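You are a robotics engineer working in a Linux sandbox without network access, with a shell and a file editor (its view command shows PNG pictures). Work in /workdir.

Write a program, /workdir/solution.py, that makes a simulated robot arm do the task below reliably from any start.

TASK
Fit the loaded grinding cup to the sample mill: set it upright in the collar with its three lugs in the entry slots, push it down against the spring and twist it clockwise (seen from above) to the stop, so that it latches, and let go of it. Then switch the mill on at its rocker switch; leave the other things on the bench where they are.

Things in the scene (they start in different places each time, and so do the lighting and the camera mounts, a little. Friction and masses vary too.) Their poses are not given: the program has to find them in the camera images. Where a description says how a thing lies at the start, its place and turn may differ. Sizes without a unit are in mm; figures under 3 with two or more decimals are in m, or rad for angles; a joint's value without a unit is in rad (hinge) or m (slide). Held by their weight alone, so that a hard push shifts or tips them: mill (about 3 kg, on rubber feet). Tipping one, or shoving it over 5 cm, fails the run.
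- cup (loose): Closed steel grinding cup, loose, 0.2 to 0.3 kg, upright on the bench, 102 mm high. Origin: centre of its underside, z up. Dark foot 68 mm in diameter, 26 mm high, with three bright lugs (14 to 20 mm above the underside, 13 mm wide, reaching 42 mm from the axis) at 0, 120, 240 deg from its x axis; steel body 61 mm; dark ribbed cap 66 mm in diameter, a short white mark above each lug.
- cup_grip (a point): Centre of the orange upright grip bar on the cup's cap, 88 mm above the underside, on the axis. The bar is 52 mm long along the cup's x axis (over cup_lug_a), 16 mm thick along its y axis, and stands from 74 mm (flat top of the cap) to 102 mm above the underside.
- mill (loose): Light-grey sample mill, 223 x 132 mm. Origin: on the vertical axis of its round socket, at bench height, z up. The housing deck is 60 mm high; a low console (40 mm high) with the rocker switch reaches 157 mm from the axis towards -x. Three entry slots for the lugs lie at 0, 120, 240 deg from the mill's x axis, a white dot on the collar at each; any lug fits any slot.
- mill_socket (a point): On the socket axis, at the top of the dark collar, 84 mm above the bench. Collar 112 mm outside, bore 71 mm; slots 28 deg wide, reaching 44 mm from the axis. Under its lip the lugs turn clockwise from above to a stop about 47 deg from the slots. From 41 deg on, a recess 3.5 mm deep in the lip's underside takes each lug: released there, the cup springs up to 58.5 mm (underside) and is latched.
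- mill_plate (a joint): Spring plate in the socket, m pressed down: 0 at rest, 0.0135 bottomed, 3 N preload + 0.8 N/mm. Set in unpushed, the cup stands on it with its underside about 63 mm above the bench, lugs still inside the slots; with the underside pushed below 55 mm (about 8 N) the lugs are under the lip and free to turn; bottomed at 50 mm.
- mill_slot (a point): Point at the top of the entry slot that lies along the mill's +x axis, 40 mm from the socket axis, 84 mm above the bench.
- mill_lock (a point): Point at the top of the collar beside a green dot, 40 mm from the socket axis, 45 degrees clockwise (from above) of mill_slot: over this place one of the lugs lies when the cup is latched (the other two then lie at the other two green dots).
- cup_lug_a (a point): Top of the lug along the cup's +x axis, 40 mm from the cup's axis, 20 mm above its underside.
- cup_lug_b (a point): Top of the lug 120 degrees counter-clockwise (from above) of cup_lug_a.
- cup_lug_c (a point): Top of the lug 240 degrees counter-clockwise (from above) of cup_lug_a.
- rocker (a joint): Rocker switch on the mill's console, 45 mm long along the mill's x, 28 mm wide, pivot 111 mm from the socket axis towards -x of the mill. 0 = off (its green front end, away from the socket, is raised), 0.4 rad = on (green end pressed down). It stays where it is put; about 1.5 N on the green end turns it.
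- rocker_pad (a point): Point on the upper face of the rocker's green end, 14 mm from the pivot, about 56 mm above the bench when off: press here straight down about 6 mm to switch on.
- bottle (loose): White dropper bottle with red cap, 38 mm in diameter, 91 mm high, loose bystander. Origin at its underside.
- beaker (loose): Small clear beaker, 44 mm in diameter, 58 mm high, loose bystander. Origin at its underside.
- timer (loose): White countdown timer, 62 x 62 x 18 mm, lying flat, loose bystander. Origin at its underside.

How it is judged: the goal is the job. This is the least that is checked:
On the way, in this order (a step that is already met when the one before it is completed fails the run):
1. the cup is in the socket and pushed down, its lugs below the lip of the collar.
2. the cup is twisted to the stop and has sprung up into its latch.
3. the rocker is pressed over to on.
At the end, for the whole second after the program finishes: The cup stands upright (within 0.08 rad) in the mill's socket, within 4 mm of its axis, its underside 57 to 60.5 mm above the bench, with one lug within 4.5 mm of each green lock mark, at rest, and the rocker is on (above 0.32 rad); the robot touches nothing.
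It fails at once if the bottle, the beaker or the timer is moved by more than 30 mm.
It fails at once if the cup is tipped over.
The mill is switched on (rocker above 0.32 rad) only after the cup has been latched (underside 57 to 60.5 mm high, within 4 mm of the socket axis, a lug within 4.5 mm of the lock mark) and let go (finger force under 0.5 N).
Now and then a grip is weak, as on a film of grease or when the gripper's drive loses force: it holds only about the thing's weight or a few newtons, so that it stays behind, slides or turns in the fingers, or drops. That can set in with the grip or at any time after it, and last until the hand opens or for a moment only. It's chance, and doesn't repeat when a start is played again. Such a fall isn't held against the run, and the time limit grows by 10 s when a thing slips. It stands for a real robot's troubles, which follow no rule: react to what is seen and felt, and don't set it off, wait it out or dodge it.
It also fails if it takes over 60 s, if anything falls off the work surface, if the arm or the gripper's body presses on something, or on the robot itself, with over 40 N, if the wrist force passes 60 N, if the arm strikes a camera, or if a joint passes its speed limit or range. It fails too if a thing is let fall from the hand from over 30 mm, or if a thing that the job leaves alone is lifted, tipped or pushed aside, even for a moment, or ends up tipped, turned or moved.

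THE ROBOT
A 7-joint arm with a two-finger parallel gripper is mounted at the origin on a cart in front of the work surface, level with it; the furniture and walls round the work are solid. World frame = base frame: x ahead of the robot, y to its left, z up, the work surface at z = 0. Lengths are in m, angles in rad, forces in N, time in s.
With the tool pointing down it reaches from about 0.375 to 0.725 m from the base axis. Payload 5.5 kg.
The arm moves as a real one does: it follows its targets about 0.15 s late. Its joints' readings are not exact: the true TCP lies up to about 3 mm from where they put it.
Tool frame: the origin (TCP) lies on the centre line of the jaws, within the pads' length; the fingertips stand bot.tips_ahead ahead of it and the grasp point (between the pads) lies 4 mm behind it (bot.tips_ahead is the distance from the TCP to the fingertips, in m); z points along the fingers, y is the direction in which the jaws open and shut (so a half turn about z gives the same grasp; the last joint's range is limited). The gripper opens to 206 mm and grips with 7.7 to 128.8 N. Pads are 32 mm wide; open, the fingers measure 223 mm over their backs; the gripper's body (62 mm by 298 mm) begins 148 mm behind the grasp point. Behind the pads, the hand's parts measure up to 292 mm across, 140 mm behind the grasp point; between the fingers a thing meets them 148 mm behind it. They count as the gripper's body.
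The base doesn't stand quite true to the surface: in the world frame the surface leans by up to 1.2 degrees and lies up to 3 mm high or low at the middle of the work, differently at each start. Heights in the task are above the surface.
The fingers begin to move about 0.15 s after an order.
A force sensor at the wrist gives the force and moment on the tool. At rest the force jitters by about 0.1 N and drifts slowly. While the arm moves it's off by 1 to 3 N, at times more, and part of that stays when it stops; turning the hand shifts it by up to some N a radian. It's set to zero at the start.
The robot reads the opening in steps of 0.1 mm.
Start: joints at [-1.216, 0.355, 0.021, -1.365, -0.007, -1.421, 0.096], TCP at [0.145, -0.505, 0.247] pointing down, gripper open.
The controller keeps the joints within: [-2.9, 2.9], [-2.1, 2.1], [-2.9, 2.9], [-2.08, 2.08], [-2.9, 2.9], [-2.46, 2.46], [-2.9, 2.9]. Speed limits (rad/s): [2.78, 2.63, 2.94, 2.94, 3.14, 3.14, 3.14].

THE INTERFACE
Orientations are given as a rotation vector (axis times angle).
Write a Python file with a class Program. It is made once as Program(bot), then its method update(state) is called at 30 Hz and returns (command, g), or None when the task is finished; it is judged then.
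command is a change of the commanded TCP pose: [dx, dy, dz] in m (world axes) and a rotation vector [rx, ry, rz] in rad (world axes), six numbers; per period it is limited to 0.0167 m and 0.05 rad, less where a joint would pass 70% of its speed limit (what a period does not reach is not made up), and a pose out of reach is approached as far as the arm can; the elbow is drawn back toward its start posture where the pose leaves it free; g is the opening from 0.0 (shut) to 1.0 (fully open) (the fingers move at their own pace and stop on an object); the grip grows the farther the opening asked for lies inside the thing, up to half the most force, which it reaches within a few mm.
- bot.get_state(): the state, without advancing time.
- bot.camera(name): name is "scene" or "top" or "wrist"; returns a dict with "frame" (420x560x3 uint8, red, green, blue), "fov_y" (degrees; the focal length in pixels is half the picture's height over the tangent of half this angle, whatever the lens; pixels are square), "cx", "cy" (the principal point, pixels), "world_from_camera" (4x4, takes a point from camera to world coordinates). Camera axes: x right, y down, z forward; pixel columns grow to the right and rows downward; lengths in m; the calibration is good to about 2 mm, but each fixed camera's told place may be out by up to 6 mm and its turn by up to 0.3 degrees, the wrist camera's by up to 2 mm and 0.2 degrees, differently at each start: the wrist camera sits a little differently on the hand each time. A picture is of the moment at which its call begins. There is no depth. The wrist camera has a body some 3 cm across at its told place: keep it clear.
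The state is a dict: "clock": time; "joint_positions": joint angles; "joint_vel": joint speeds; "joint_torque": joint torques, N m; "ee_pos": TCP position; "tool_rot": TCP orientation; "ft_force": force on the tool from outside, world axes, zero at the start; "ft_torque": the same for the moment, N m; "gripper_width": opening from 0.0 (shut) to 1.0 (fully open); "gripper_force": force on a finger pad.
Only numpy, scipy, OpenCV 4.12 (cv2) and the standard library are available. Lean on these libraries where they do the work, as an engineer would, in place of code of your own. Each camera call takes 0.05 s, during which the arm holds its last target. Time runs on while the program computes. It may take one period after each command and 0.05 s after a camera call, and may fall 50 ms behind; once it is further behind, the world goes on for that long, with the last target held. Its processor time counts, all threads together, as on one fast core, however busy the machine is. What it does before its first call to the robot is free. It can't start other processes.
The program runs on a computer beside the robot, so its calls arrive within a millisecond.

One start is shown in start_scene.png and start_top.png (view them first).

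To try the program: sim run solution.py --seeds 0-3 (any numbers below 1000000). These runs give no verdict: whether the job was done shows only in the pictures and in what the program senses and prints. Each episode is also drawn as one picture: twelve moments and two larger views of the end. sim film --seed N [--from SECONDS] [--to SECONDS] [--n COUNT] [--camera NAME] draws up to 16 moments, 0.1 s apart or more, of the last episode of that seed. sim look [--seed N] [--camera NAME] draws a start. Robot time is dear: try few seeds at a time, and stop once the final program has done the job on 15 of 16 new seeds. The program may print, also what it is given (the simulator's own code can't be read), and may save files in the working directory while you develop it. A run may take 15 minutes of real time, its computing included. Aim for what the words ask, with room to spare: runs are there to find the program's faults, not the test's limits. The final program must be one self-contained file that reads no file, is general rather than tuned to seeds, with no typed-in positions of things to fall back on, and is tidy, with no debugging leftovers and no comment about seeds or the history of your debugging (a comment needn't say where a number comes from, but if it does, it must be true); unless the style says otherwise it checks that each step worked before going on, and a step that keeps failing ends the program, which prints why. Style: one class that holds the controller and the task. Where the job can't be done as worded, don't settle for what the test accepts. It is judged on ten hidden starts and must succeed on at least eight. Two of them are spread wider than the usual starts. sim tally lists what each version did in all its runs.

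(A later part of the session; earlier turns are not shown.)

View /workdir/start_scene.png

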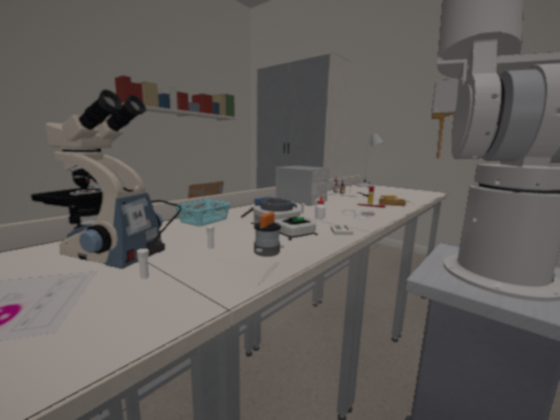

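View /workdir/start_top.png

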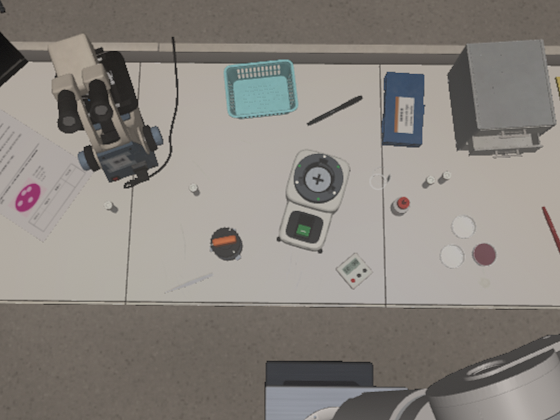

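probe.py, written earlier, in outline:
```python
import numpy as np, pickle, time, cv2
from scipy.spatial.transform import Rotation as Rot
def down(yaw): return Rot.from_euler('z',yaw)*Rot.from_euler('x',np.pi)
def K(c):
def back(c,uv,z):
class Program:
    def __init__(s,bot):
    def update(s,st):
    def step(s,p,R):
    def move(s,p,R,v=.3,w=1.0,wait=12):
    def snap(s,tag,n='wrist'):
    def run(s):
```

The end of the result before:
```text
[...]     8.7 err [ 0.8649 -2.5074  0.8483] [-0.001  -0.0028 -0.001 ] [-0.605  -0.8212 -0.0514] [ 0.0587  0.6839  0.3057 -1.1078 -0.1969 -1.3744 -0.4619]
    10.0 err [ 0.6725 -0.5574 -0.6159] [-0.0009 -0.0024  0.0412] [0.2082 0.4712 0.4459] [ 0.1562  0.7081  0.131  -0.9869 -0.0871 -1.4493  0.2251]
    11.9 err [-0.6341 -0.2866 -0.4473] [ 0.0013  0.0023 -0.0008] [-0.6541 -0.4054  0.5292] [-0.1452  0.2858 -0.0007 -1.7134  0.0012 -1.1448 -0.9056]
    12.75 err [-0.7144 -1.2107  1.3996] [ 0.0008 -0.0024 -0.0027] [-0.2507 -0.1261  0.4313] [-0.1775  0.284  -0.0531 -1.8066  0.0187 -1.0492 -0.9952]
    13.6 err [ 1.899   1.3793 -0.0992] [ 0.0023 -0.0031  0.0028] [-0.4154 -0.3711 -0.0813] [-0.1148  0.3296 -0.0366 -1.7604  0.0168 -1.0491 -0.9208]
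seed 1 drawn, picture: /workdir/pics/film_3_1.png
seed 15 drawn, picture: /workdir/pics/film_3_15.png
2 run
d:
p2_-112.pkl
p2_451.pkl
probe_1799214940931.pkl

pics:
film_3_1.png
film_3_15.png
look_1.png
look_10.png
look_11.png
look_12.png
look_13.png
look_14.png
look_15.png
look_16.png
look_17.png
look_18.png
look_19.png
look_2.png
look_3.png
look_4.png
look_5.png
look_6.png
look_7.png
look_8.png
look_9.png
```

```bash
cd /workdir; python3 -c "
import cv2,numpy as np,pickle
for n,f in enumerate(('d/p2_451.pkl','d/p2_-112.pkl')):
  D,L=pickle.load(open(f,'rb'))
  I=[d[1]['frame'][...,::-1] for d in D][2:]
  I=[I[i] for i in (0,1,2,3,5,6,7,8,9)]
  cv2.imwrite(f'm{n}.png',np.vstack([np.hstack(I[k:k+3]) for k in (0,3,6)]))"
```

View /workdir/m0.png

View /workdir/m1.png

View /workdir/pics/film_3_1.png

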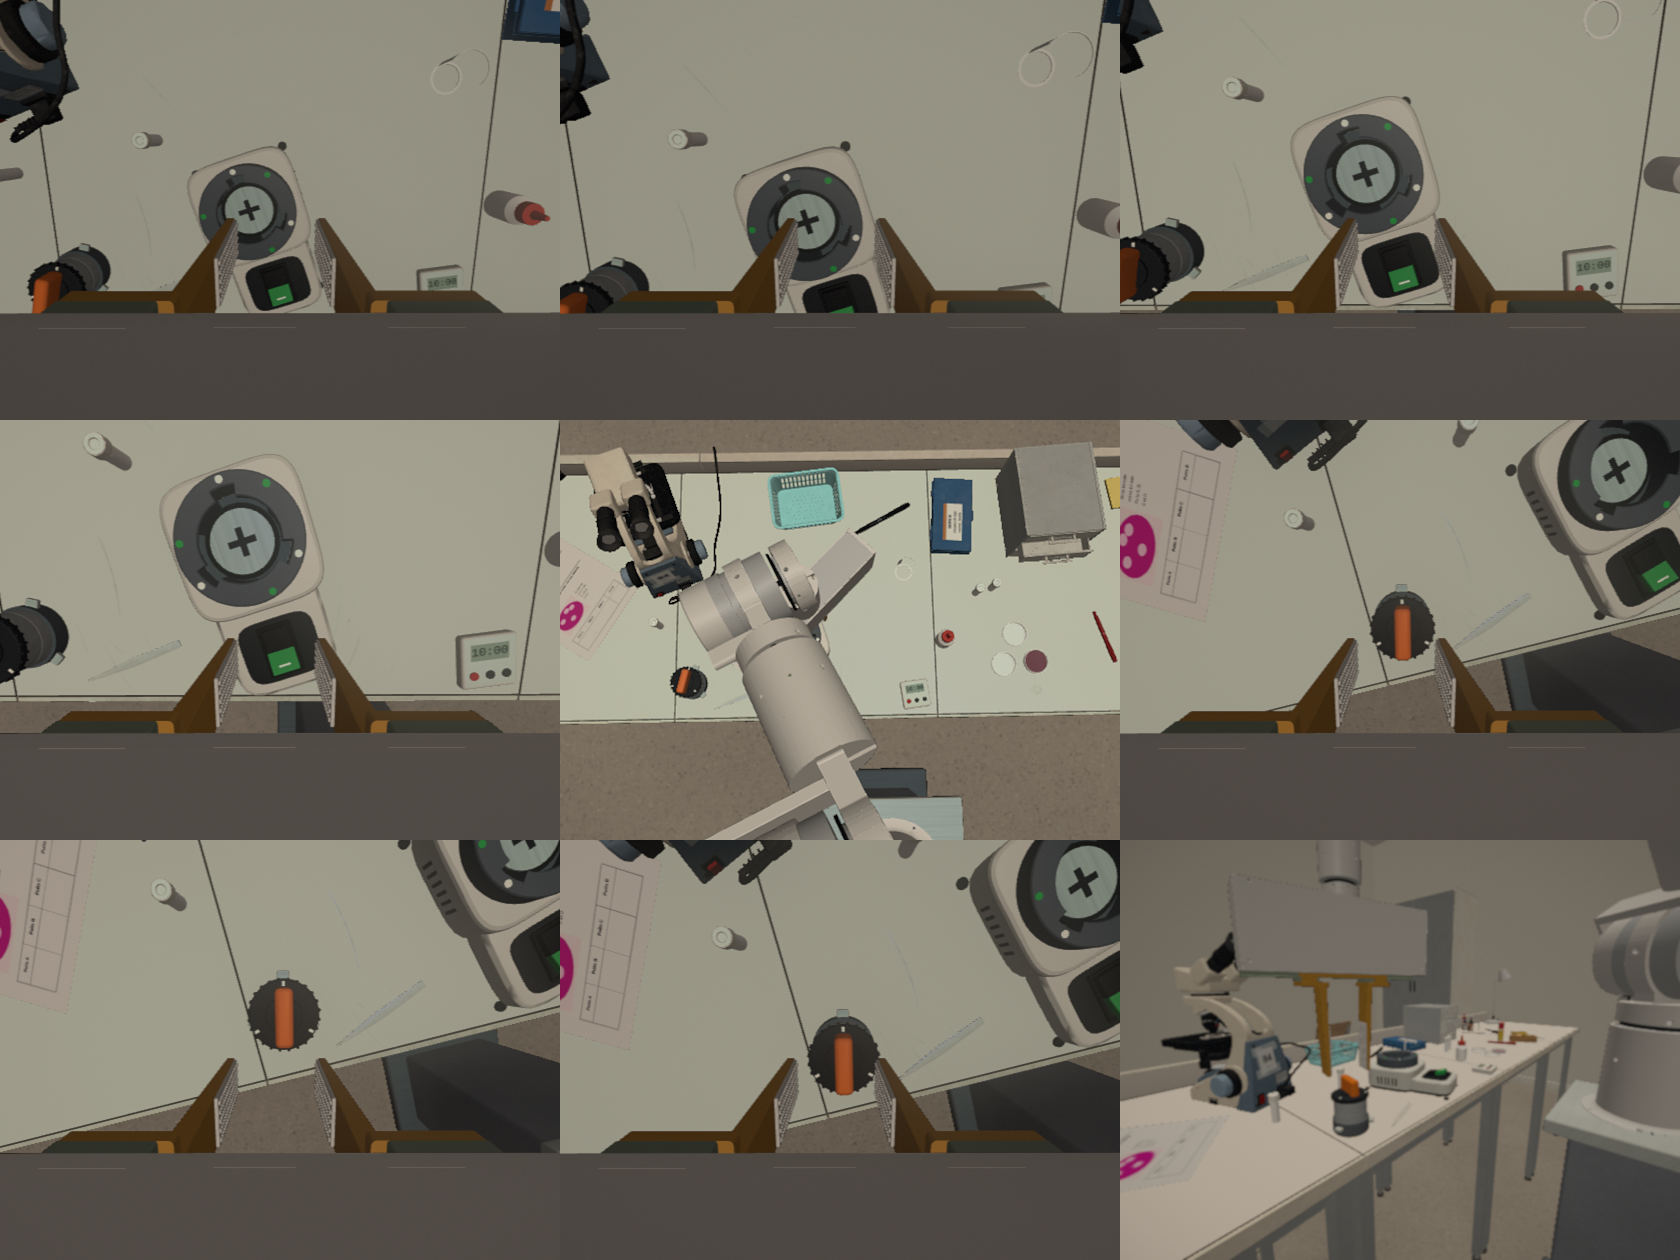

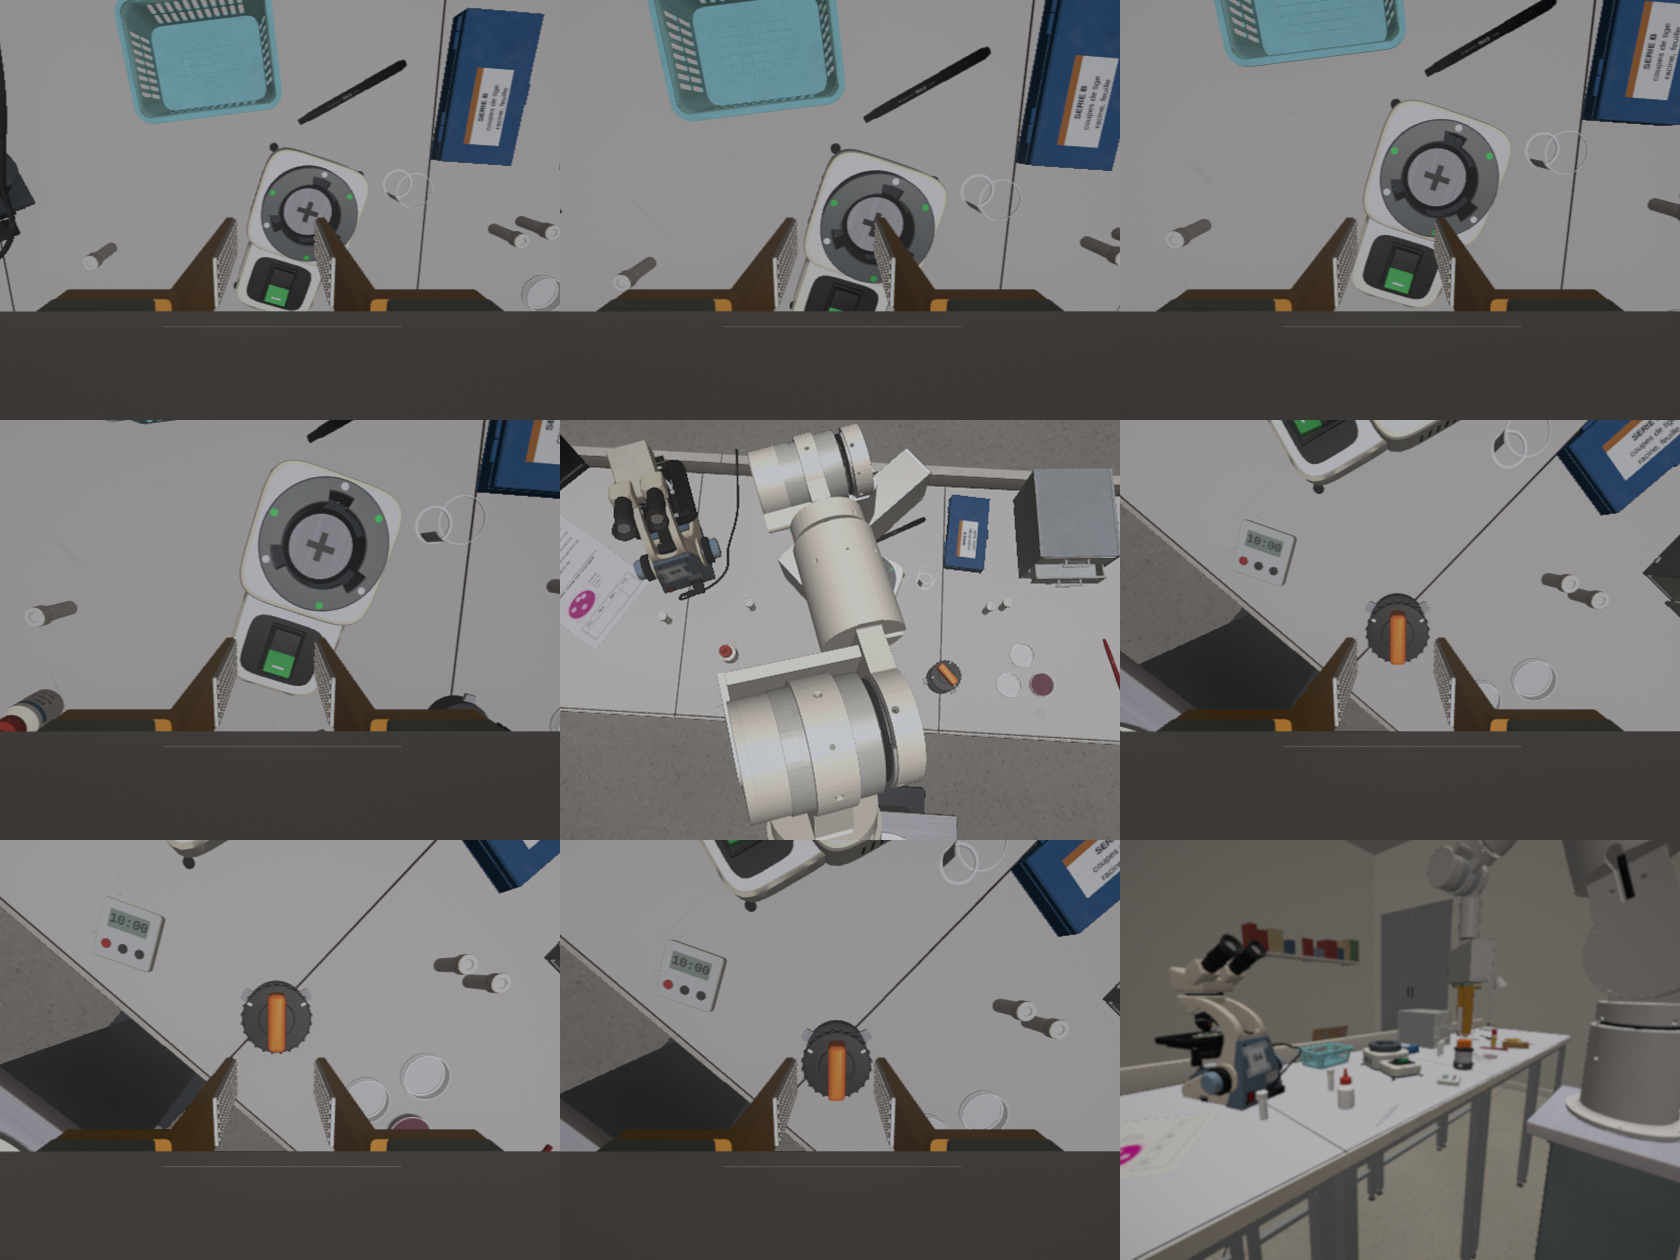

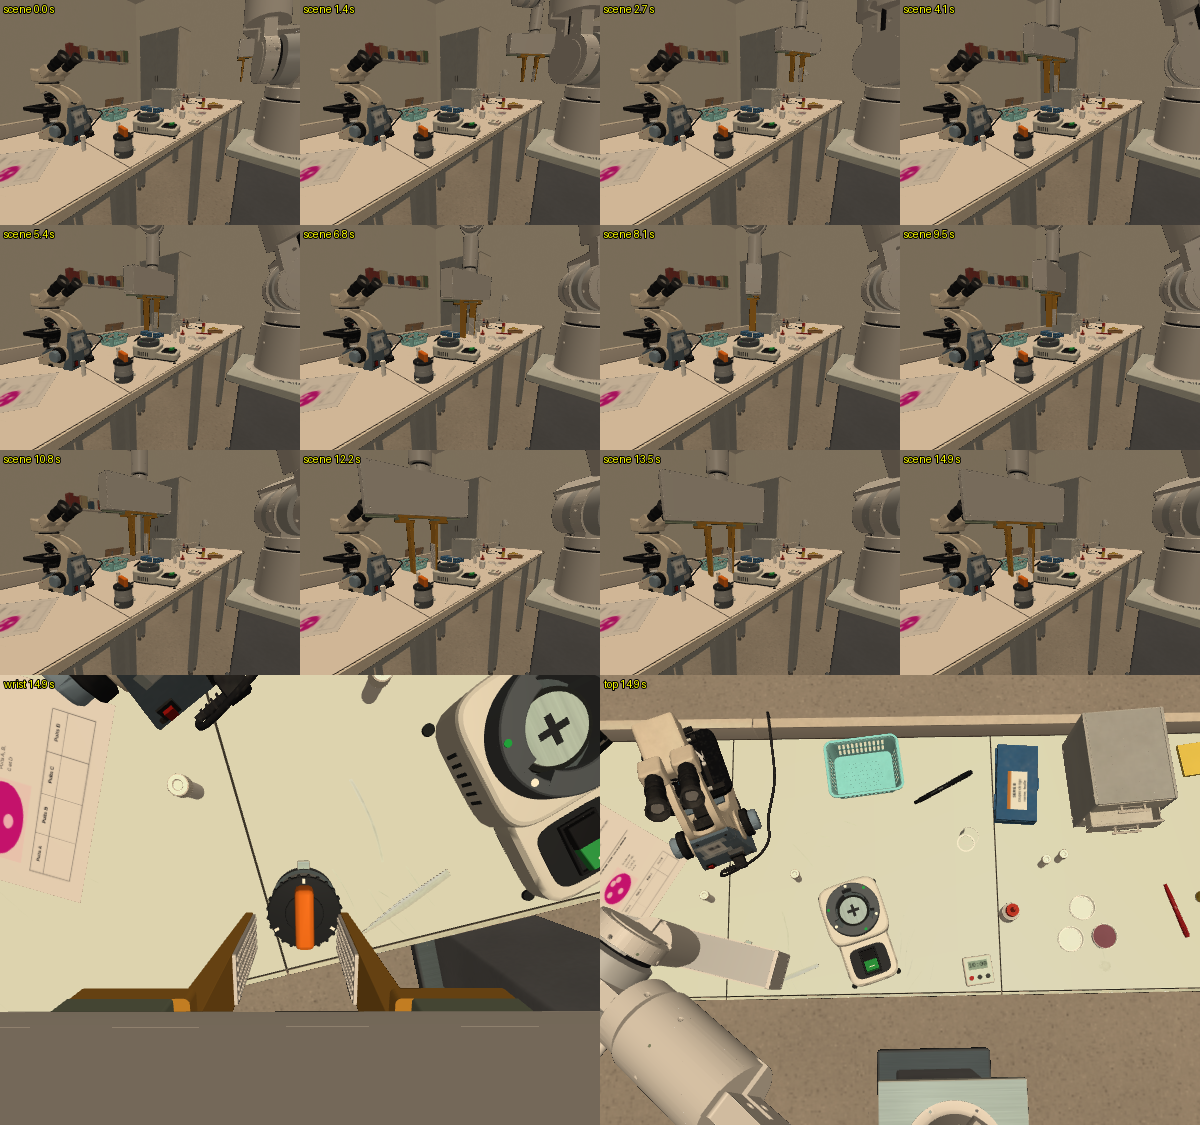

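```bash
cd /workdir; cat > an.py <<'E'
import cv2,numpy as np,pickle
from probe import *
def ortho(c,ctr,z,half,res):
    T=np.linalg.inv(c['world_from_camera']); n=int(2*half/res)+1
    A=np.array([[res,0,ctr[0]-half],[0,res,ctr[1]-half],[0,0,z],[0,0,1]])
    return cv2.warpPerspective(c['frame'],K(c)@T[:3]@A,(n,n),flags=cv2.INTER_CUBIC|cv2.WARP_INVERSE_MAP)
rows=[]
for f,uv,uc in (('d/p2_451.pkl',(243,120),(284,178)),('d/p2_-112.pkl',(322,123),(277,182))):
    D,L=pickle.load(open(f,'rb'))
    m=back(D[5][1],uv,.084); cu=back(D[9][1],uc,.102)
    print(m,cu)
    rows.append(np.hstack([ortho(D[5][1],m,.084,.06,.0002),ortho(D[9][1],cu,.074,.06,.0002),ortho(D[10][1],cu,.074,.06,.0002)]))
    for d in D[2:]:
        if d[0]in('mill','cup'):
            R=Rot.from_rotvec(d[2]['tool_rot']); T=d[1]['world_from_camera']
            print(R.inv().apply(T[:3,3]-d[2]['ee_pos']),(R.inv()*Rot.from_matrix(T[:3,:3])).as_rotvec(),d[1]['fov_y'],d[1]['cx'],d[1]['cy'])
cv2.imwrite('m.png',np.clip(np.vstack(rows)[...,::-1]*1.5,0,255))
for st,p,r,g in L[160:260]: print(round(st['clock'],3),p*1e3,(st['ee_pos']-p)*1e3,st['ft_force'],round(st['gripper_width'],4))
print([round(l[0]['gripper_width'],3) for l in L[:50]])
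E
python3 an.py
```

View /workdir/m.png

```text
[0.5076 0.2036 0.084 ] [0.4127 0.446  0.102 ]
[ 0.0832  0.0001 -0.2477] [-0.1747 -0.1761  1.5634] 64.78190635645916 278.9999467521854 205.53655154567707
[ 0.0832  0.0001 -0.2477] [-0.1747 -0.1761  1.5634] 64.78190635645916 278.9999467521854 205.53655154567707
[ 0.0832  0.0001 -0.2477] [-0.1747 -0.1761  1.5634] 64.78190635645916 278.9999467521854 205.53655154567707
[ 0.0832  0.0001 -0.2477] [-0.1747 -0.1761  1.5634] 64.78190635645916 278.9999467521854 205.53655154567707
[ 0.0832  0.0001 -0.2477] [-0.1747 -0.1761  1.5634] 64.78190635645916 278.9999467521854 205.53655154567707
[ 0.0832  0.0001 -0.2477] [-0.1747 -0.1761  1.5634] 64.78190635645916 278.9999467521854 205.53655154567707
[ 0.0832  0.0001 -0.2477] [-0.1747 -0.1761  1.5634] 64.78190635645916 278.9999467521854 205.53655154567707
[ 0.0832  0.0001 -0.2477] [-0.1747 -0.1761  1.5634] 64.78190635645916 278.9999467521854 205.53655154567707
[0.6573 0.0634 0.084 ] [ 0.4481 -0.1118  0.102 ]
[ 0.0832  0.0001 -0.2477] [-0.1747 -0.1761  1.5634] 64.78190635645916 278.9999467521854 205.53655154567707
[ 0.0832  0.0001 -0.2477] [-0.1747 -0.1761  1.5634] 64.78190635645916 278.9999467521854 205.53655154567707
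[ 0.0832  0.0001 -0.2477] [-0.1747 -0.1761  1.5634] 64.78190635645916 278.9999467521854 205.53655154567707
[ 0.0832  0.0001 -0.2477] [-0.1747 -0.1761  1.5634] 64.78190635645916 278.9999467521854 205.53655154567707
[ 0.0832  0.0001 -0.2477] [-0.1747 -0.1761  1.5634] 64.78190635645916 278.9999467521854 205.53655154567707
[ 0.0832  0.0001 -0.2477] [-0.1747 -0.1761  1.5634] 64.78190635645916 278.9999467521854 205.53655154567707
[ 0.0832  0.0001 -0.2477] [-0.1747 -0.1761  1.5634] 64.78190635645916 278.9999467521854 205.53655154567707
[ 0.0832  0.0001 -0.2477] [-0.1747 -0.1761  1.5634] 64.78190635645916 278.9999467521854 205.53655154567707
5.533 [654.0753  99.3283 140.    ] [13.4334  0.0955  0.8264] [ 0.6193 -0.3879  1.0186] 0.3002
5.567 [648.2304  99.3283 140.    ] [18.9136  0.6552  0.1121] [1.9541 0.4432 0.2127] 0.3002
5.6 [642.0383  99.3283 140.    ] [23.4882  1.1282 -0.7791] [ 2.4226 -0.3618 -1.0433] 0.3002
5.633 [635.8462  99.3283 140.    ] [26.5174  1.3419 -1.6792] [ 2.2929  0.817  -1.0646] 0.3002
5.667 [630.0013  99.3283 140.    ] [27.7513  1.2875 -2.4546] [ 1.177   0.6114 -1.7165] 0.3002
5.7 [624.8508  99.3283 140.    ] [27.1591  1.009  -3.0408] [ 1.1497 -0.2407 -0.1916] 0.3002
5.733 [620.742   99.3283 140.    ] [24.8407  0.586  -3.4001] [ 0.1545  0.2692 -0.9716] 0.3002
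5.767 [618.0221  99.3283 140.    ] [20.9213  0.1104 -3.5344] [-1.1608 -0.6025 -0.7652] 0.3002
5.8 [617.0383  99.3283 140.    ] [15.5326 -0.3635 -3.4623] [-1.8461 -0.1042 -0.0723] 0.3002
5.833 [617.0383  99.3283 140.    ] [ 9.8545 -0.7925 -3.2262] [-3.106  -0.698  -0.1845] 0.3002
5.867 [617.0383  99.3283 140.    ] [ 5.2602 -1.1289 -2.867 ] [-2.7621 -0.3841 -0.7008] 0.3002
5.9 [617.0383  99.3283 140.    ] [ 2.0282 -1.3056 -2.4169] [-2.9342 -0.1885 -0.548 ] 0.3002
5.933 [617.0383  99.3283 140.    ] [ 0.2802 -1.2488 -1.8553] [-2.863  -0.6371 -0.4934] 0.3002
5.967 [617.0383  99.3283 140.    ] [-0.1582 -0.9485 -1.2411] [-1.9403 -0.1149 -0.2886] 0.3002
6.0 [617.0383  99.3283 140.    ] [ 0.2799 -0.4973 -0.6783] [-0.1319  0.7401  1.5419] 0.3002
6.033 [617.0383  99.3283 140.    ] [ 0.541  -0.1536 -0.6275] [-0.163   0.5631 -0.0303] 0.3002
6.067 [617.0383  99.3283 140.    ] [ 0.6157  0.0725 -0.6377] [-0.1636  0.4109  0.4152] 0.3002
6.1 [617.0383  99.3283 140.    ] [ 0.5292  0.1488 -0.6531] [-0.5279  0.0801 -0.064 ] 0.3002
6.133 [617.0383  99.3283 140.    ] [ 0.3761  0.0982 -0.6614] [-0.7217  0.1309 -0.0689] 0.3002
6.167 [617.0383  99.3283 140.    ] [ 0.215  -0.0458 -0.6451] [-0.6383 -0.0366  0.3034] 0.3002
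6.2 [617.0383  99.3283 140.    ] [ 0.1049 -0.2223 -0.5878] [-0.6713  0.0951  0.3348] 0.3002
6.283 [616.0545  99.3283 139.6065] [ 1.1053 -0.5997  0.1344] [-0.4263 -0.0028  0.4429] 0.3002
6.317 [613.3346  99.3283 138.5185] [ 3.9015 -0.6605  1.3082] [-0.4712 -0.1162  0.7634] 0.3002
6.35 [609.2258  99.3283 136.875 ] [ 8.2768 -0.4924  2.9446] [-0.6536 -0.2232  0.3752] 0.3002
6.383 [604.0753  99.3283 134.8148] [13.9738 -0.0169  4.9743] [ 0.2727 -0.5114  0.6986] 0.3002
6.417 [598.2304  99.3283 132.4769] [19.9127  0.606   7.0041] [ 1.8381 -0.147   1.4167] 0.3002
6.45 [592.0383  99.3283 130.    ] [24.9898  1.1324  8.6884] [ 2.5026 -0.2415  1.6316] 0.3002
6.483 [585.8462  99.3283 127.5231] [28.4627  1.4155  9.8191] [ 2.5442 -0.0125  0.6478] 0.3002
6.517 [580.0013  99.3283 125.1852] [29.9958  1.4333 10.2959] [2.7874 0.5407 0.6148] 0.3002
6.55 [574.8508  99.3283 123.125 ] [29.5309  1.2144 10.1034] [0.4523 0.652  0.4207] 0.3002
6.583 [570.742   99.3283 121.4815] [27.157   0.8471  9.2788] [-0.4439  0.3333  0.5993] 0.3002
6.617 [568.0221  99.3283 120.3935] [23.0207  0.3953  7.869 ] [-0.0871  0.2903 -0.1434] 0.3002
6.65 [567.0383  99.3283 120.    ] [17.2867 -0.0733  5.9326] [-1.9916 -0.5339 -0.7896] 0.3002
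6.683 [567.0383  99.3283 120.    ] [11.1817 -0.5125  3.9258] [-2.3331 -0.3929 -0.3882] 0.3002
6.717 [567.0383  99.3283 120.    ] [ 6.1328 -0.8712  2.3793] [-2.871  -0.6735 -0.4897] 0.3002
6.75 [567.0383  99.3283 120.    ] [ 2.493  -1.0759  1.3544] [-3.5586 -0.2331 -0.8819] 0.3002
6.783 [567.0383  99.3283 120.    ] [ 0.4543 -1.0454  0.8542] [-3.4887 -0.105  -0.9731] 0.3002
6.817 [567.0383  99.3283 120.    ] [-0.1034 -0.7642  0.7751] [-2.4276 -0.0192 -0.3975] 0.3002
6.85 [567.0383  99.3283 120.    ] [ 0.4048 -0.3146  0.9505] [-0.0111  0.716   1.2708] 0.3002
6.883 [567.0383  99.3283 120.    ] [0.8667 0.0116 0.9513] [-0.614   0.3393 -0.1226] 0.3002
6.917 [567.0383  99.3283 120.    ] [1.1234 0.2023 0.9712] [-0.4723  0.2129  0.1212] 0.3002
6.95 [567.0383  99.3283 120.    ] [1.1876 0.2352 0.9974] [-0.3462  0.2865  0.4635] 0.3002
6.983 [567.0383  99.3283 120.    ] [1.1379 0.1451 1.0229] [-0.3886  0.2091  0.448 ] 0.3002
7.017 [567.0383  99.3283 120.    ] [ 1.0548 -0.0188  1.0595] [-0.6093  0.1545  0.4175] 0.3002
7.05 [567.0383  99.3283 120.    ] [ 0.981  -0.2095  1.113 ] [-0.5613 -0.0734  0.232 ] 0.3002
7.133 [567.2655  99.3283 120.0454] [ 0.6481 -0.6039  1.2721] [-0.353  -0.0753  0.3104] 0.3002
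7.167 [567.9299  99.3283 120.1783] [-0.0172 -0.6859  1.2309] [-0.3737 -0.4698 -0.0049] 0.3002
7.2 [569.0059  99.3283 120.3935] [-0.9935 -0.6919  1.1421] [-0.482  -0.449  -0.0145] 0.3002
7.233 [570.4676  99.3283 120.6859] [-2.1197 -0.6185  1.0834] [-0.948  -0.4353  0.0806] 0.3002
7.267 [572.2895  99.3283 121.0502] [-3.2405 -0.4393  1.0294] [-1.2936 -0.7866  0.3451] 0.3002
7.3 [574.4457  99.3283 121.4815] [-4.2791 -0.1442  0.9205] [-1.7392 -0.5816  0.406 ] 0.3002
7.333 [576.9105  99.3283 121.9745] [-5.1521  0.2751  0.7485] [-0.4473  0.0449  0.0733] 0.3002
7.367 [579.6583  99.3283 122.524 ] [-6.308   0.7678  0.505 ] [-0.4679 -0.8334  0.456 ] 0.3002
7.4 [582.6633  99.3283 123.125 ] [-7.8627  1.4373  0.2001] [-0.884  -0.3341 -0.1458] 0.3002
7.433 [585.8997  99.3283 123.7723] [-9.4107  2.0677 -0.107 ] [-1.1163  0.4123 -0.086 ] 0.3002
7.467 [589.342   99.3283 124.4607] [-10.6731   2.4701  -0.3688] [-1.1254  0.429   0.518 ] 0.3002
7.5 [592.9642  99.3283 125.1852] [-11.6621   2.7521  -0.591 ] [-1.102   0.2523 -0.1496] 0.3002
7.533 [596.7408  99.3283 125.9405] [-12.4811   3.0176  -0.7859] [-1.2227  0.3432  1.0195] 0.3002
7.567 [600.646   99.3283 126.7215] [-13.1894   3.2674  -0.9543] [-1.825  -0.4262  0.5301] 0.3002
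7.6 [604.654   99.3283 127.5231] [-13.8041   3.4532  -1.0997] [-0.8454 -0.2289  0.2053] 0.3002
7.633 [608.7392  99.3283 128.3402] [-14.3099   3.5668  -1.2106] [-1.1041 -1.032  -0.1602] 0.3002
7.667 [612.8759  99.3283 129.1675] [-14.7032   3.6064  -1.2942] [-2.0197 -0.6795  0.2424] 0.3002
7.7 [617.0383  99.3283 130.    ] [-14.9824   3.5979  -1.3507] [-1.1741  0.0043 -0.073 ] 0.3002
7.733 [621.2007  99.3283 130.8325] [-15.1588   3.5717  -1.3933] [-1.2776 -0.6232 -0.15  ] 0.3002
7.767 [625.3373  99.3283 131.6598] [-15.2172   3.5399  -1.4086] [-0.8774 -0.842   0.1672] 0.3002
7.8 [629.4225  99.3283 132.4769] [-15.1761   3.5255  -1.4129] [-0.7593 -0.5219  0.279 ] 0.3002
7.833 [633.4306  99.3283 133.2785] [-15.0223   3.5244  -1.3901] [-0.4648 -0.5201  0.4376] 0.3002
7.867 [637.3358  99.3283 134.0595] [-14.7621   3.5364  -1.3555] [ 0.615  -2.1168  0.3309] 0.3002
7.9 [641.1124  99.3283 134.8148] [-14.3928   3.5617  -1.2983] [-0.2084 -1.4565  0.6671] 0.3002
7.933 [644.7346  99.3283 135.5393] [-13.9163   3.6008  -1.226 ] [-0.5703 -1.2346 -0.2734] 0.3002
7.967 [648.1768  99.3283 136.2277] [-13.327    3.6343  -1.1321] [-1.0642  0.0695 -0.643 ] 0.3002
8.0 [651.4133  99.3283 136.875 ] [-12.6311   3.6812  -1.0216] [-0.8557  0.5083  0.6755] 0.3002
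8.033 [654.4183  99.3283 137.476 ] [-11.8219   3.7273  -0.8895] [-0.186   0.2643  0.781 ] 0.3002
8.067 [657.166   99.3283 138.0255] [-10.9055   3.7753  -0.7394] [-0.537   0.5355  1.2478] 0.3002
8.1 [659.6309  99.3283 138.5185] [-9.8756  3.8272 -0.5671] [-1.4224  0.6706  0.6674] 0.3002
8.133 [661.7871  99.3283 138.9498] [-8.7395  3.8838 -0.3824] [-0.8896  0.7783  1.216 ] 0.3002
8.167 [663.6089  99.3283 139.3141] [-7.4906  3.9428 -0.1769] [0.0352 0.3962 1.5991] 0.3002
8.2 [665.0707  99.3283 139.6065] [-6.13    4.0036  0.0495] [ 0.0573 -0.1913  1.164 ] 0.3002
8.233 [666.1467  99.3283 139.8217] [-4.6618  4.0652  0.292 ] [ 0.1954 -0.5208  0.2899] 0.3002
8.267 [666.8111  99.3283 139.9546] [-3.0851  4.1325  0.552 ] [-0.2347 -0.2508  0.3635] 0.3002
8.3 [667.0383  99.3283 140.    ] [-1.3944  4.203   0.8373] [-0.3511 -0.1689  0.099 ] 0.3002
8.333 [667.0383  99.3283 140.    ] [0.1652 4.2796 1.0883] [-0.4925 -0.2036 -0.0996] 0.3002
8.367 [667.0383  99.3283 140.    ] [1.3098 4.2931 1.266 ] [-0.0741  0.0035  0.3216] 0.3002
8.4 [667.0383  99.3283 140.    ] [1.8978 3.9989 1.3461] [-0.0441 -0.4732  0.3637] 0.3002
8.433 [667.0383  99.3283 140.    ] [1.9803 3.6303 1.321 ] [-0.3568 -0.5984  0.2713] 0.3002
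8.467 [667.0383  99.3283 140.    ] [1.7175 3.3643 1.1952] [ 0.0257 -1.1249  0.3907] 0.3002
8.5 [667.0383  99.3283 140.    ] [1.2916 3.2193 1.0105] [-0.4042 -0.2356  0.3157] 0.3002
8.533 [667.0383  99.3283 140.    ] [0.8843 3.0132 0.8269] [-0.8107  0.0373  0.0688] 0.3002
8.567 [667.0383  99.3283 140.    ] [0.5928 2.5086 0.6927] [-0.8912  0.1399 -0.1596] 0.3002
8.6 [667.0383  99.3283 140.    ] [0.4589 1.568  0.6265] [-1.0079  0.8212 -0.118 ] 0.3002
8.633 [667.0383  99.3283 140.    ] [0.4849 0.2578 0.6445] [-0.5927  0.3456  0.29  ] 0.3002
8.667 [667.0383  99.3283 140.    ] [ 0.6331 -1.1626  0.7258] [-0.9239 -0.0616 -0.0976] 0.3002
8.7 [667.0383  99.3283 140.    ] [ 0.8649 -2.5074  0.8483] [-0.605  -0.8212 -0.0514] 0.3002
8.833 [667.0383  99.3283 140.0682] [ 1.0719 -3.2999  0.8836] [-0.6454 -0.5269  0.1275] 0.3002
8.867 [667.0383  99.3283 140.2675] [ 0.972  -2.8275  0.6145] [-0.5519 -0.583   0.4029] 0.3002
8.9 [667.0383  99.3283 140.5903] [ 0.8107 -2.2521  0.2071] [-0.6235 -0.3345  0.4073] 0.3002
8.933 [667.0383  99.3283 141.0288] [ 0.5773 -1.6511 -0.3006] [-0.5956 -0.263  -0.1232] 0.3002
8.967 [667.0383  99.3283 141.5754] [ 0.31   -1.1144 -0.8582] [-0.7203  0.0301  0.0836] 0.3002
9.0 [667.0383  99.3283 142.2222] [ 0.0633 -0.7204 -1.4069] [-0.5053 -0.0689 -0.0438] 0.3002
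9.033 [667.0383  99.3283 142.9617] [-0.1237 -0.5015 -1.9153] [-0.3756 -0.3364 -0.118 ] 0.3002
[1.0, 1.0, 1.0, 1.0, 1.0, 0.995, 0.973, 0.941, 0.904, 0.865, 0.825, 0.784, 0.742, 0.701, 0.66, 0.618, 0.577, 0.535, 0.494, 0.452, 0.411, 0.37, 0.335, 0.317, 0.309, 0.304, 0.302, 0.301, 0.301, 0.3, 0.3, 0.3, 0.3, 0.3, 0.3, 0.3, 0.3, 0.3, 0.3, 0.3, 0.3, 0.3, 0.3, 0.3, 0.3, 0.3, 0.3, 0.3, 0.3, 0.3]
[ WARN:0@0.507] global loadsave.cpp:1063 imwrite_ Unsupported depth image for selected encoder is fallbacked to CV_8U.
```

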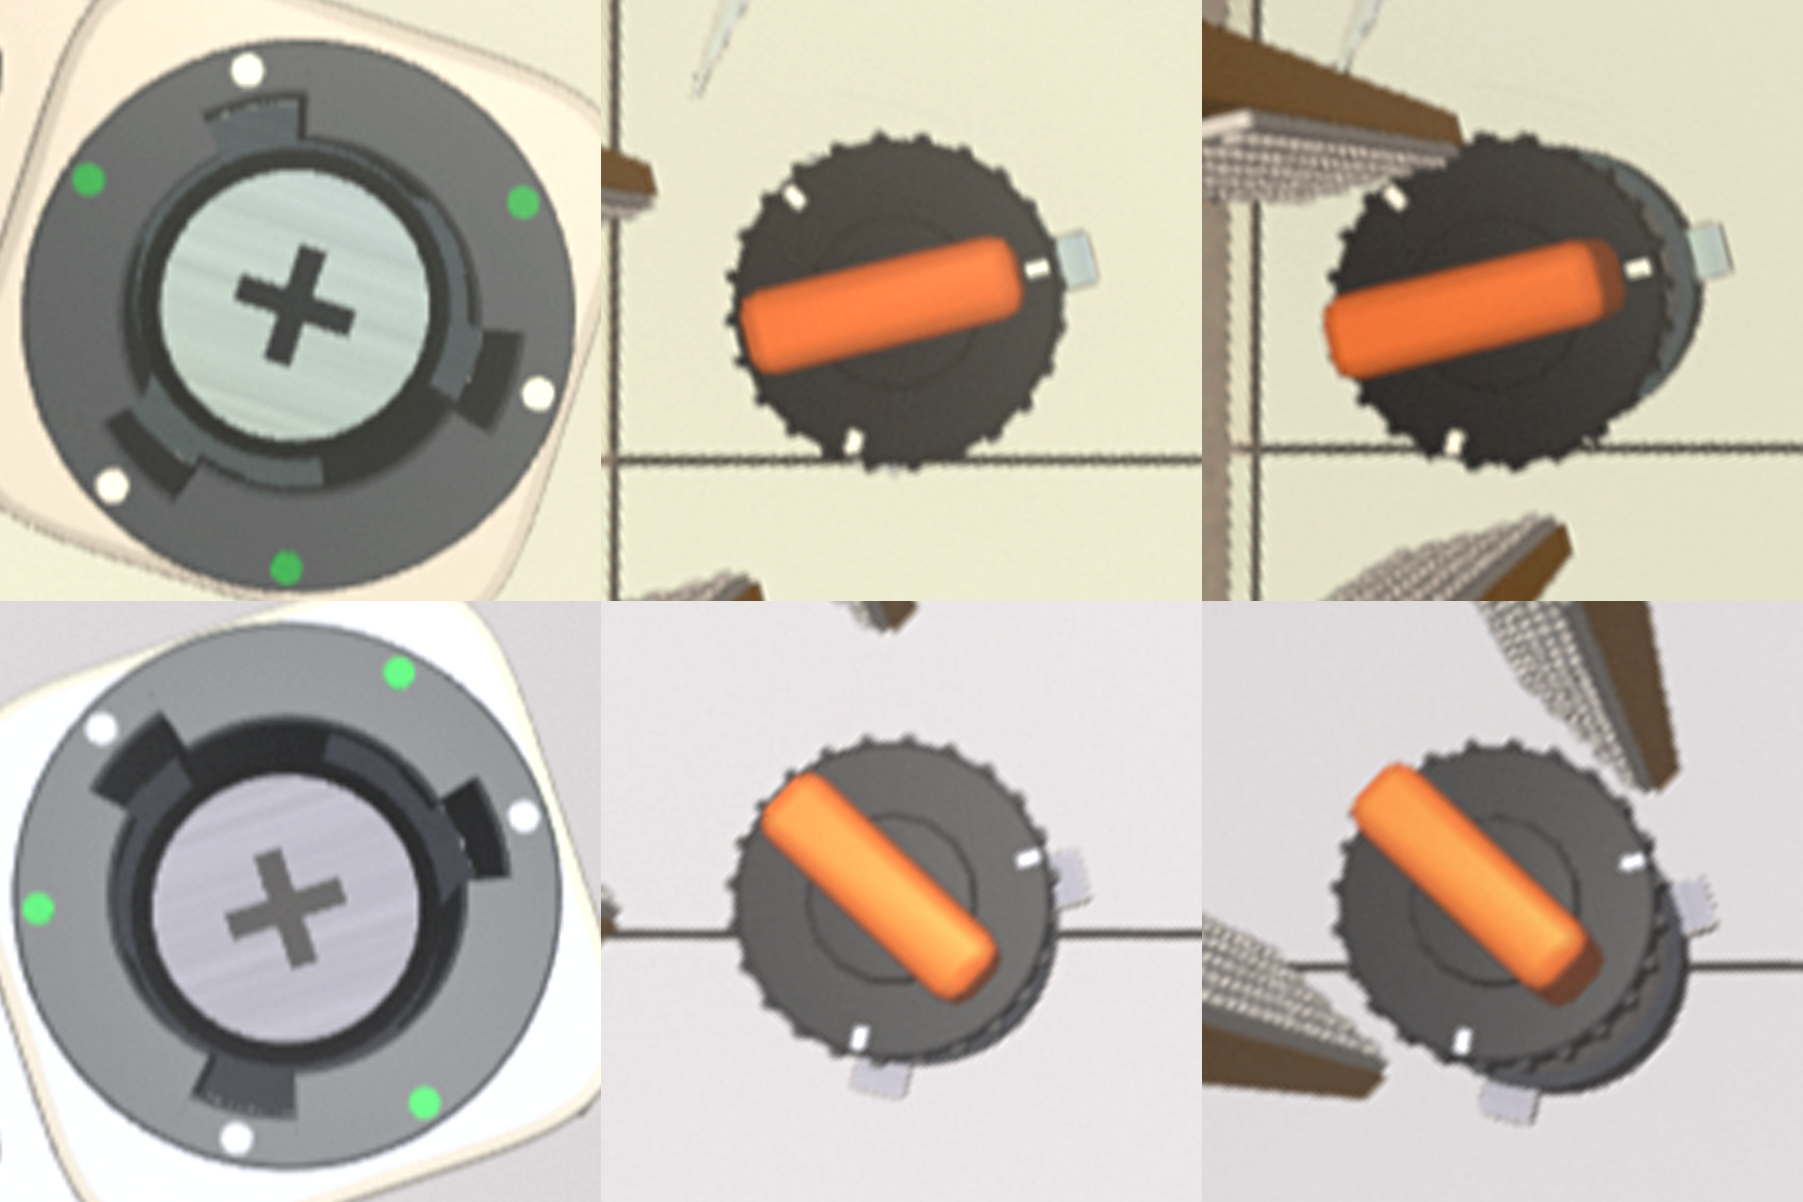

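```bash
cd /workdir; cat > an2.py <<'E'
import cv2,numpy as np,pickle
from probe import *
from scipy.optimize import least_squares
def ortho(c,ctr,z,half,res):
    T=np.linalg.inv(c['world_from_camera']); n=int(round(2*half/res))+1
    A=np.array([[res,0,ctr[0]-half],[0,res,ctr[1]-half],[0,0,z],[0,0,1]])
    return cv2.warpPerspective(c['frame'],K(c)@T[:3]@A,(n,n),flags=cv2.INTER_LINEAR|cv2.WARP_INVERSE_MAP)
def spots(c,ctr,z,half):
    o=ortho(c,ctr,z,half,.0005)[...,1]
    th=cv2.morphologyEx(o,cv2.MORPH_TOPHAT,cv2.getStructuringElement(cv2.MORPH_ELLIPSE,(19,19)))
    n,l,st,ce=cv2.connectedComponentsWithStats((th>22).astype(np.uint8))
    out=[]
    for k in range(1,n):
        if 15<st[k,4]<260 and max(st[k,2:4])<22:
            w=np.where(l==k,th,0).astype(float); w=np.clip(w-.3*w.max(),0,.5*w.max()); m=cv2.moments(w)
            out.append(np.array([m['m10'],m['m01']])/m['m00']*.0005+ctr[:2]-half)
    return np.array(out)
def circ(P):
    r=least_squares(lambda x:np.linalg.norm(P-x[:2],axis=1)-x[2],np.r_[P.mean(0),.04]); return r.x*1e3,r.fun*1e3
for f,uv,uc in (('d/p2_451.pkl',(243,120),(284,178)),('d/p2_-112.pkl',(322,123),(277,182))):
    D,L=pickle.load(open(f,'rb'))
    m=back(D[5][1],uv,.084); cu=back(D[9][1],uc,.102)
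    for d in D[2:7]:
        P=spots(d[1],m,.084,.07); P=P[abs(np.linalg.norm(P-m[:2],axis=1)-.05)<.005]
        x,e=circ(P); a=np.degrees(np.arctan2(P[:,1]*1e3-x[1],P[:,0]*1e3-x[0]))
        print(d[1]['world_from_camera'][:3,3],x,e.round(2),np.sort(a%120).round(2))
    for d in D[8:11]:
        P=spots(d[1],cu,.074,.05); P=P[abs(np.linalg.norm(P-cu[:2],axis=1)-.029)<.005]
        print(d[1]['world_from_camera'][:3,3],(P*1e3).round(2).ravel(),np.linalg.norm(P-np.roll(P,1,0),axis=1)*1e3/3**.5)
    # collar edge
    c=D[5][1]; o=ortho(c,m,.084,.07,.0002)[...,1]; pol=cv2.warpPolar(o,(350,360),(350,350),350,cv2.INTER_LINEAR).astype(float)
    g=np.diff(cv2.blur(pol,(3,3)),axis=1)[:,255:305]; r=(g.argmax(1)+255.5)*.0002; a=np.radians(np.arange(360)); print('edge',circ(np.c_[r*np.cos(a),r*np.sin(a)])[0])
# straightness of body edge & bench seam
D,L=pickle.load(open('d/p2_451.pkl','rb'))
im=D[5][1]['frame'][...,1].astype(float)
for x in (5,20,40,70,110,150,185,250,270,380,420,500,540,555):
    s=im[270:281,x-2:x+3].mean(1); w=np.clip(s[0]-s,0,None)**2; print(x,round((w*np.arange(270,281)).sum()/w.sum(),2),end='; ')
im=D[2][1]['frame'][...,1].astype(float); print()
pts=[]
for y in list(range(50,185,10))+list(range(230,290,10)):
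    x0=int(501-(y-50)*.113); s=im[y,x0-8:x0+9]; w=np.clip(np.median(s)-s-5,0,None); pts.append((y,(w*np.arange(x0-8,x0+9)).sum()/w.sum()))
pts=np.array(pts); print((pts[:,1]-np.polyval(np.polyfit(*pts.T,1),pts[:,0])).round(2))
cv2.imwrite('m.png',cv2.resize(np.hstack([D[0][1]['frame'][:220,:200],D[1][1]['frame'][70:290,:200]])[...,::-1],None,fx=4,fy=4,interpolation=cv2.INTER_CUBIC))
E
python3 an2.py
```

View /workdir/m.png

```text
[0.5988 0.1719 0.4489] [508.2261 206.7727  50.0166] [-0.11  0.85 -0.35  0.01 -1.26  0.87] [17.26 18.74 26.77 91.93 93.4  93.78]
[0.5978 0.1737 0.3887] [507.7309 206.991   50.5038] [-0.16  0.13  0.07  0.01 -0.06] [17.96 17.96 92.86 93.14 93.17]
[0.5484 0.1734 0.3884] [507.6416 207.0043  50.3303] [ 0.01  0.22  0.01 -0.47 -0.09  0.25  0.07] [17.91 18.01 18.04 49.79 92.85 92.99 93.15]
[0.4989 0.1734 0.3683] [507.3368 206.8628  50.3317] [ 0.05 -0.07  0.03 -0.05  0.03  0.02] [17.81 17.84 18.19 92.89 92.96 93.11]
[0.5738 0.2326 0.3884] [506.8713 204.4503  51.3325] [-2.05  4.8  -0.42 -2.27 -1.27  0.76  0.45] [16.68 17.71 19.92 68.83 93.32 94.03 94.19]
[0.4892 0.4296 0.4078] [439.75 439.94 403.16 474.51] [29.06 29.06]
[0.4511 0.4403 0.3783] [391.43 425.42 439.9  439.65 403.19 474.46] [29.1155 29.1631 29.2102]
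[0.4909 0.429  0.3727] [405.75 412.78 440.   439.6  403.1  474.46] [35.6459 25.1122 29.309 ]
edge [-0.4066  3.0937 55.3995]
[0.7497 0.0977 0.449 ] [657.0613  63.245   49.3102] [ 0.74 -2.47 -0.03  2.18 -0.75  0.33] [ 55.22  57.77  57.86  71.52  81.07 103.99]
[0.7495 0.099  0.3886] [657.1326  62.7015  49.4423] [ 0.33  0.84 -2.82  1.72 -0.53  0.46] [ 55.65  57.4   57.85  68.62  73.87 103.54]
[0.7005 0.099  0.387 ] [654.945   62.2711  49.9626] [ 0.16 -0.39  0.39 -0.   -0.16] [ 55.51  56.43  57.19 101.64 102.13]
[0.6506 0.0989 0.369 ] [654.6259  62.0694  49.8168] [-0.05 -0.02  0.04  0.07  0.03 -0.08] [ 56.54  56.73  56.88 101.65 101.74 101.8 ]
[0.7253 0.1566 0.3886] [653.3154  61.0664  50.0164] [ 0.01 -0.01 -0.02  0.02] [ 56.77  56.83 101.94 102.11]
[ 0.5098 -0.0557  0.4072] [ 473.87 -119.93  439.86  -84.03] [28.5535 28.5535]
[ 0.4797 -0.0842  0.3793] [ 473.46 -120.44  480.47 -103.52  439.64  -84.48] [28.4963 10.5712 26.0064]
[ 0.5108 -0.0541  0.3729] [ 417.89 -125.94  474.05 -119.72  440.1   -83.81] [27.4966 32.6229 28.5331]
edge [-2.6673 -0.9988 54.9209]
5 275.76; 20 276.05; 40 275.86; 70 275.66; 110 275.79; 150 275.52; 185 277.09; 250 274.95; 270 274.43; 380 274.67; 420 275.21; 500 275.64; 540 275.4; 555 275.3; 
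[-0.01  0.05  0.02 -0.06  0.09 -0.08  0.01  0.   -0.07  0.03 -0.05 -0.01
 -0.05  0.07  0.05  0.03  0.02 -0.03 -0.08  0.04]
```

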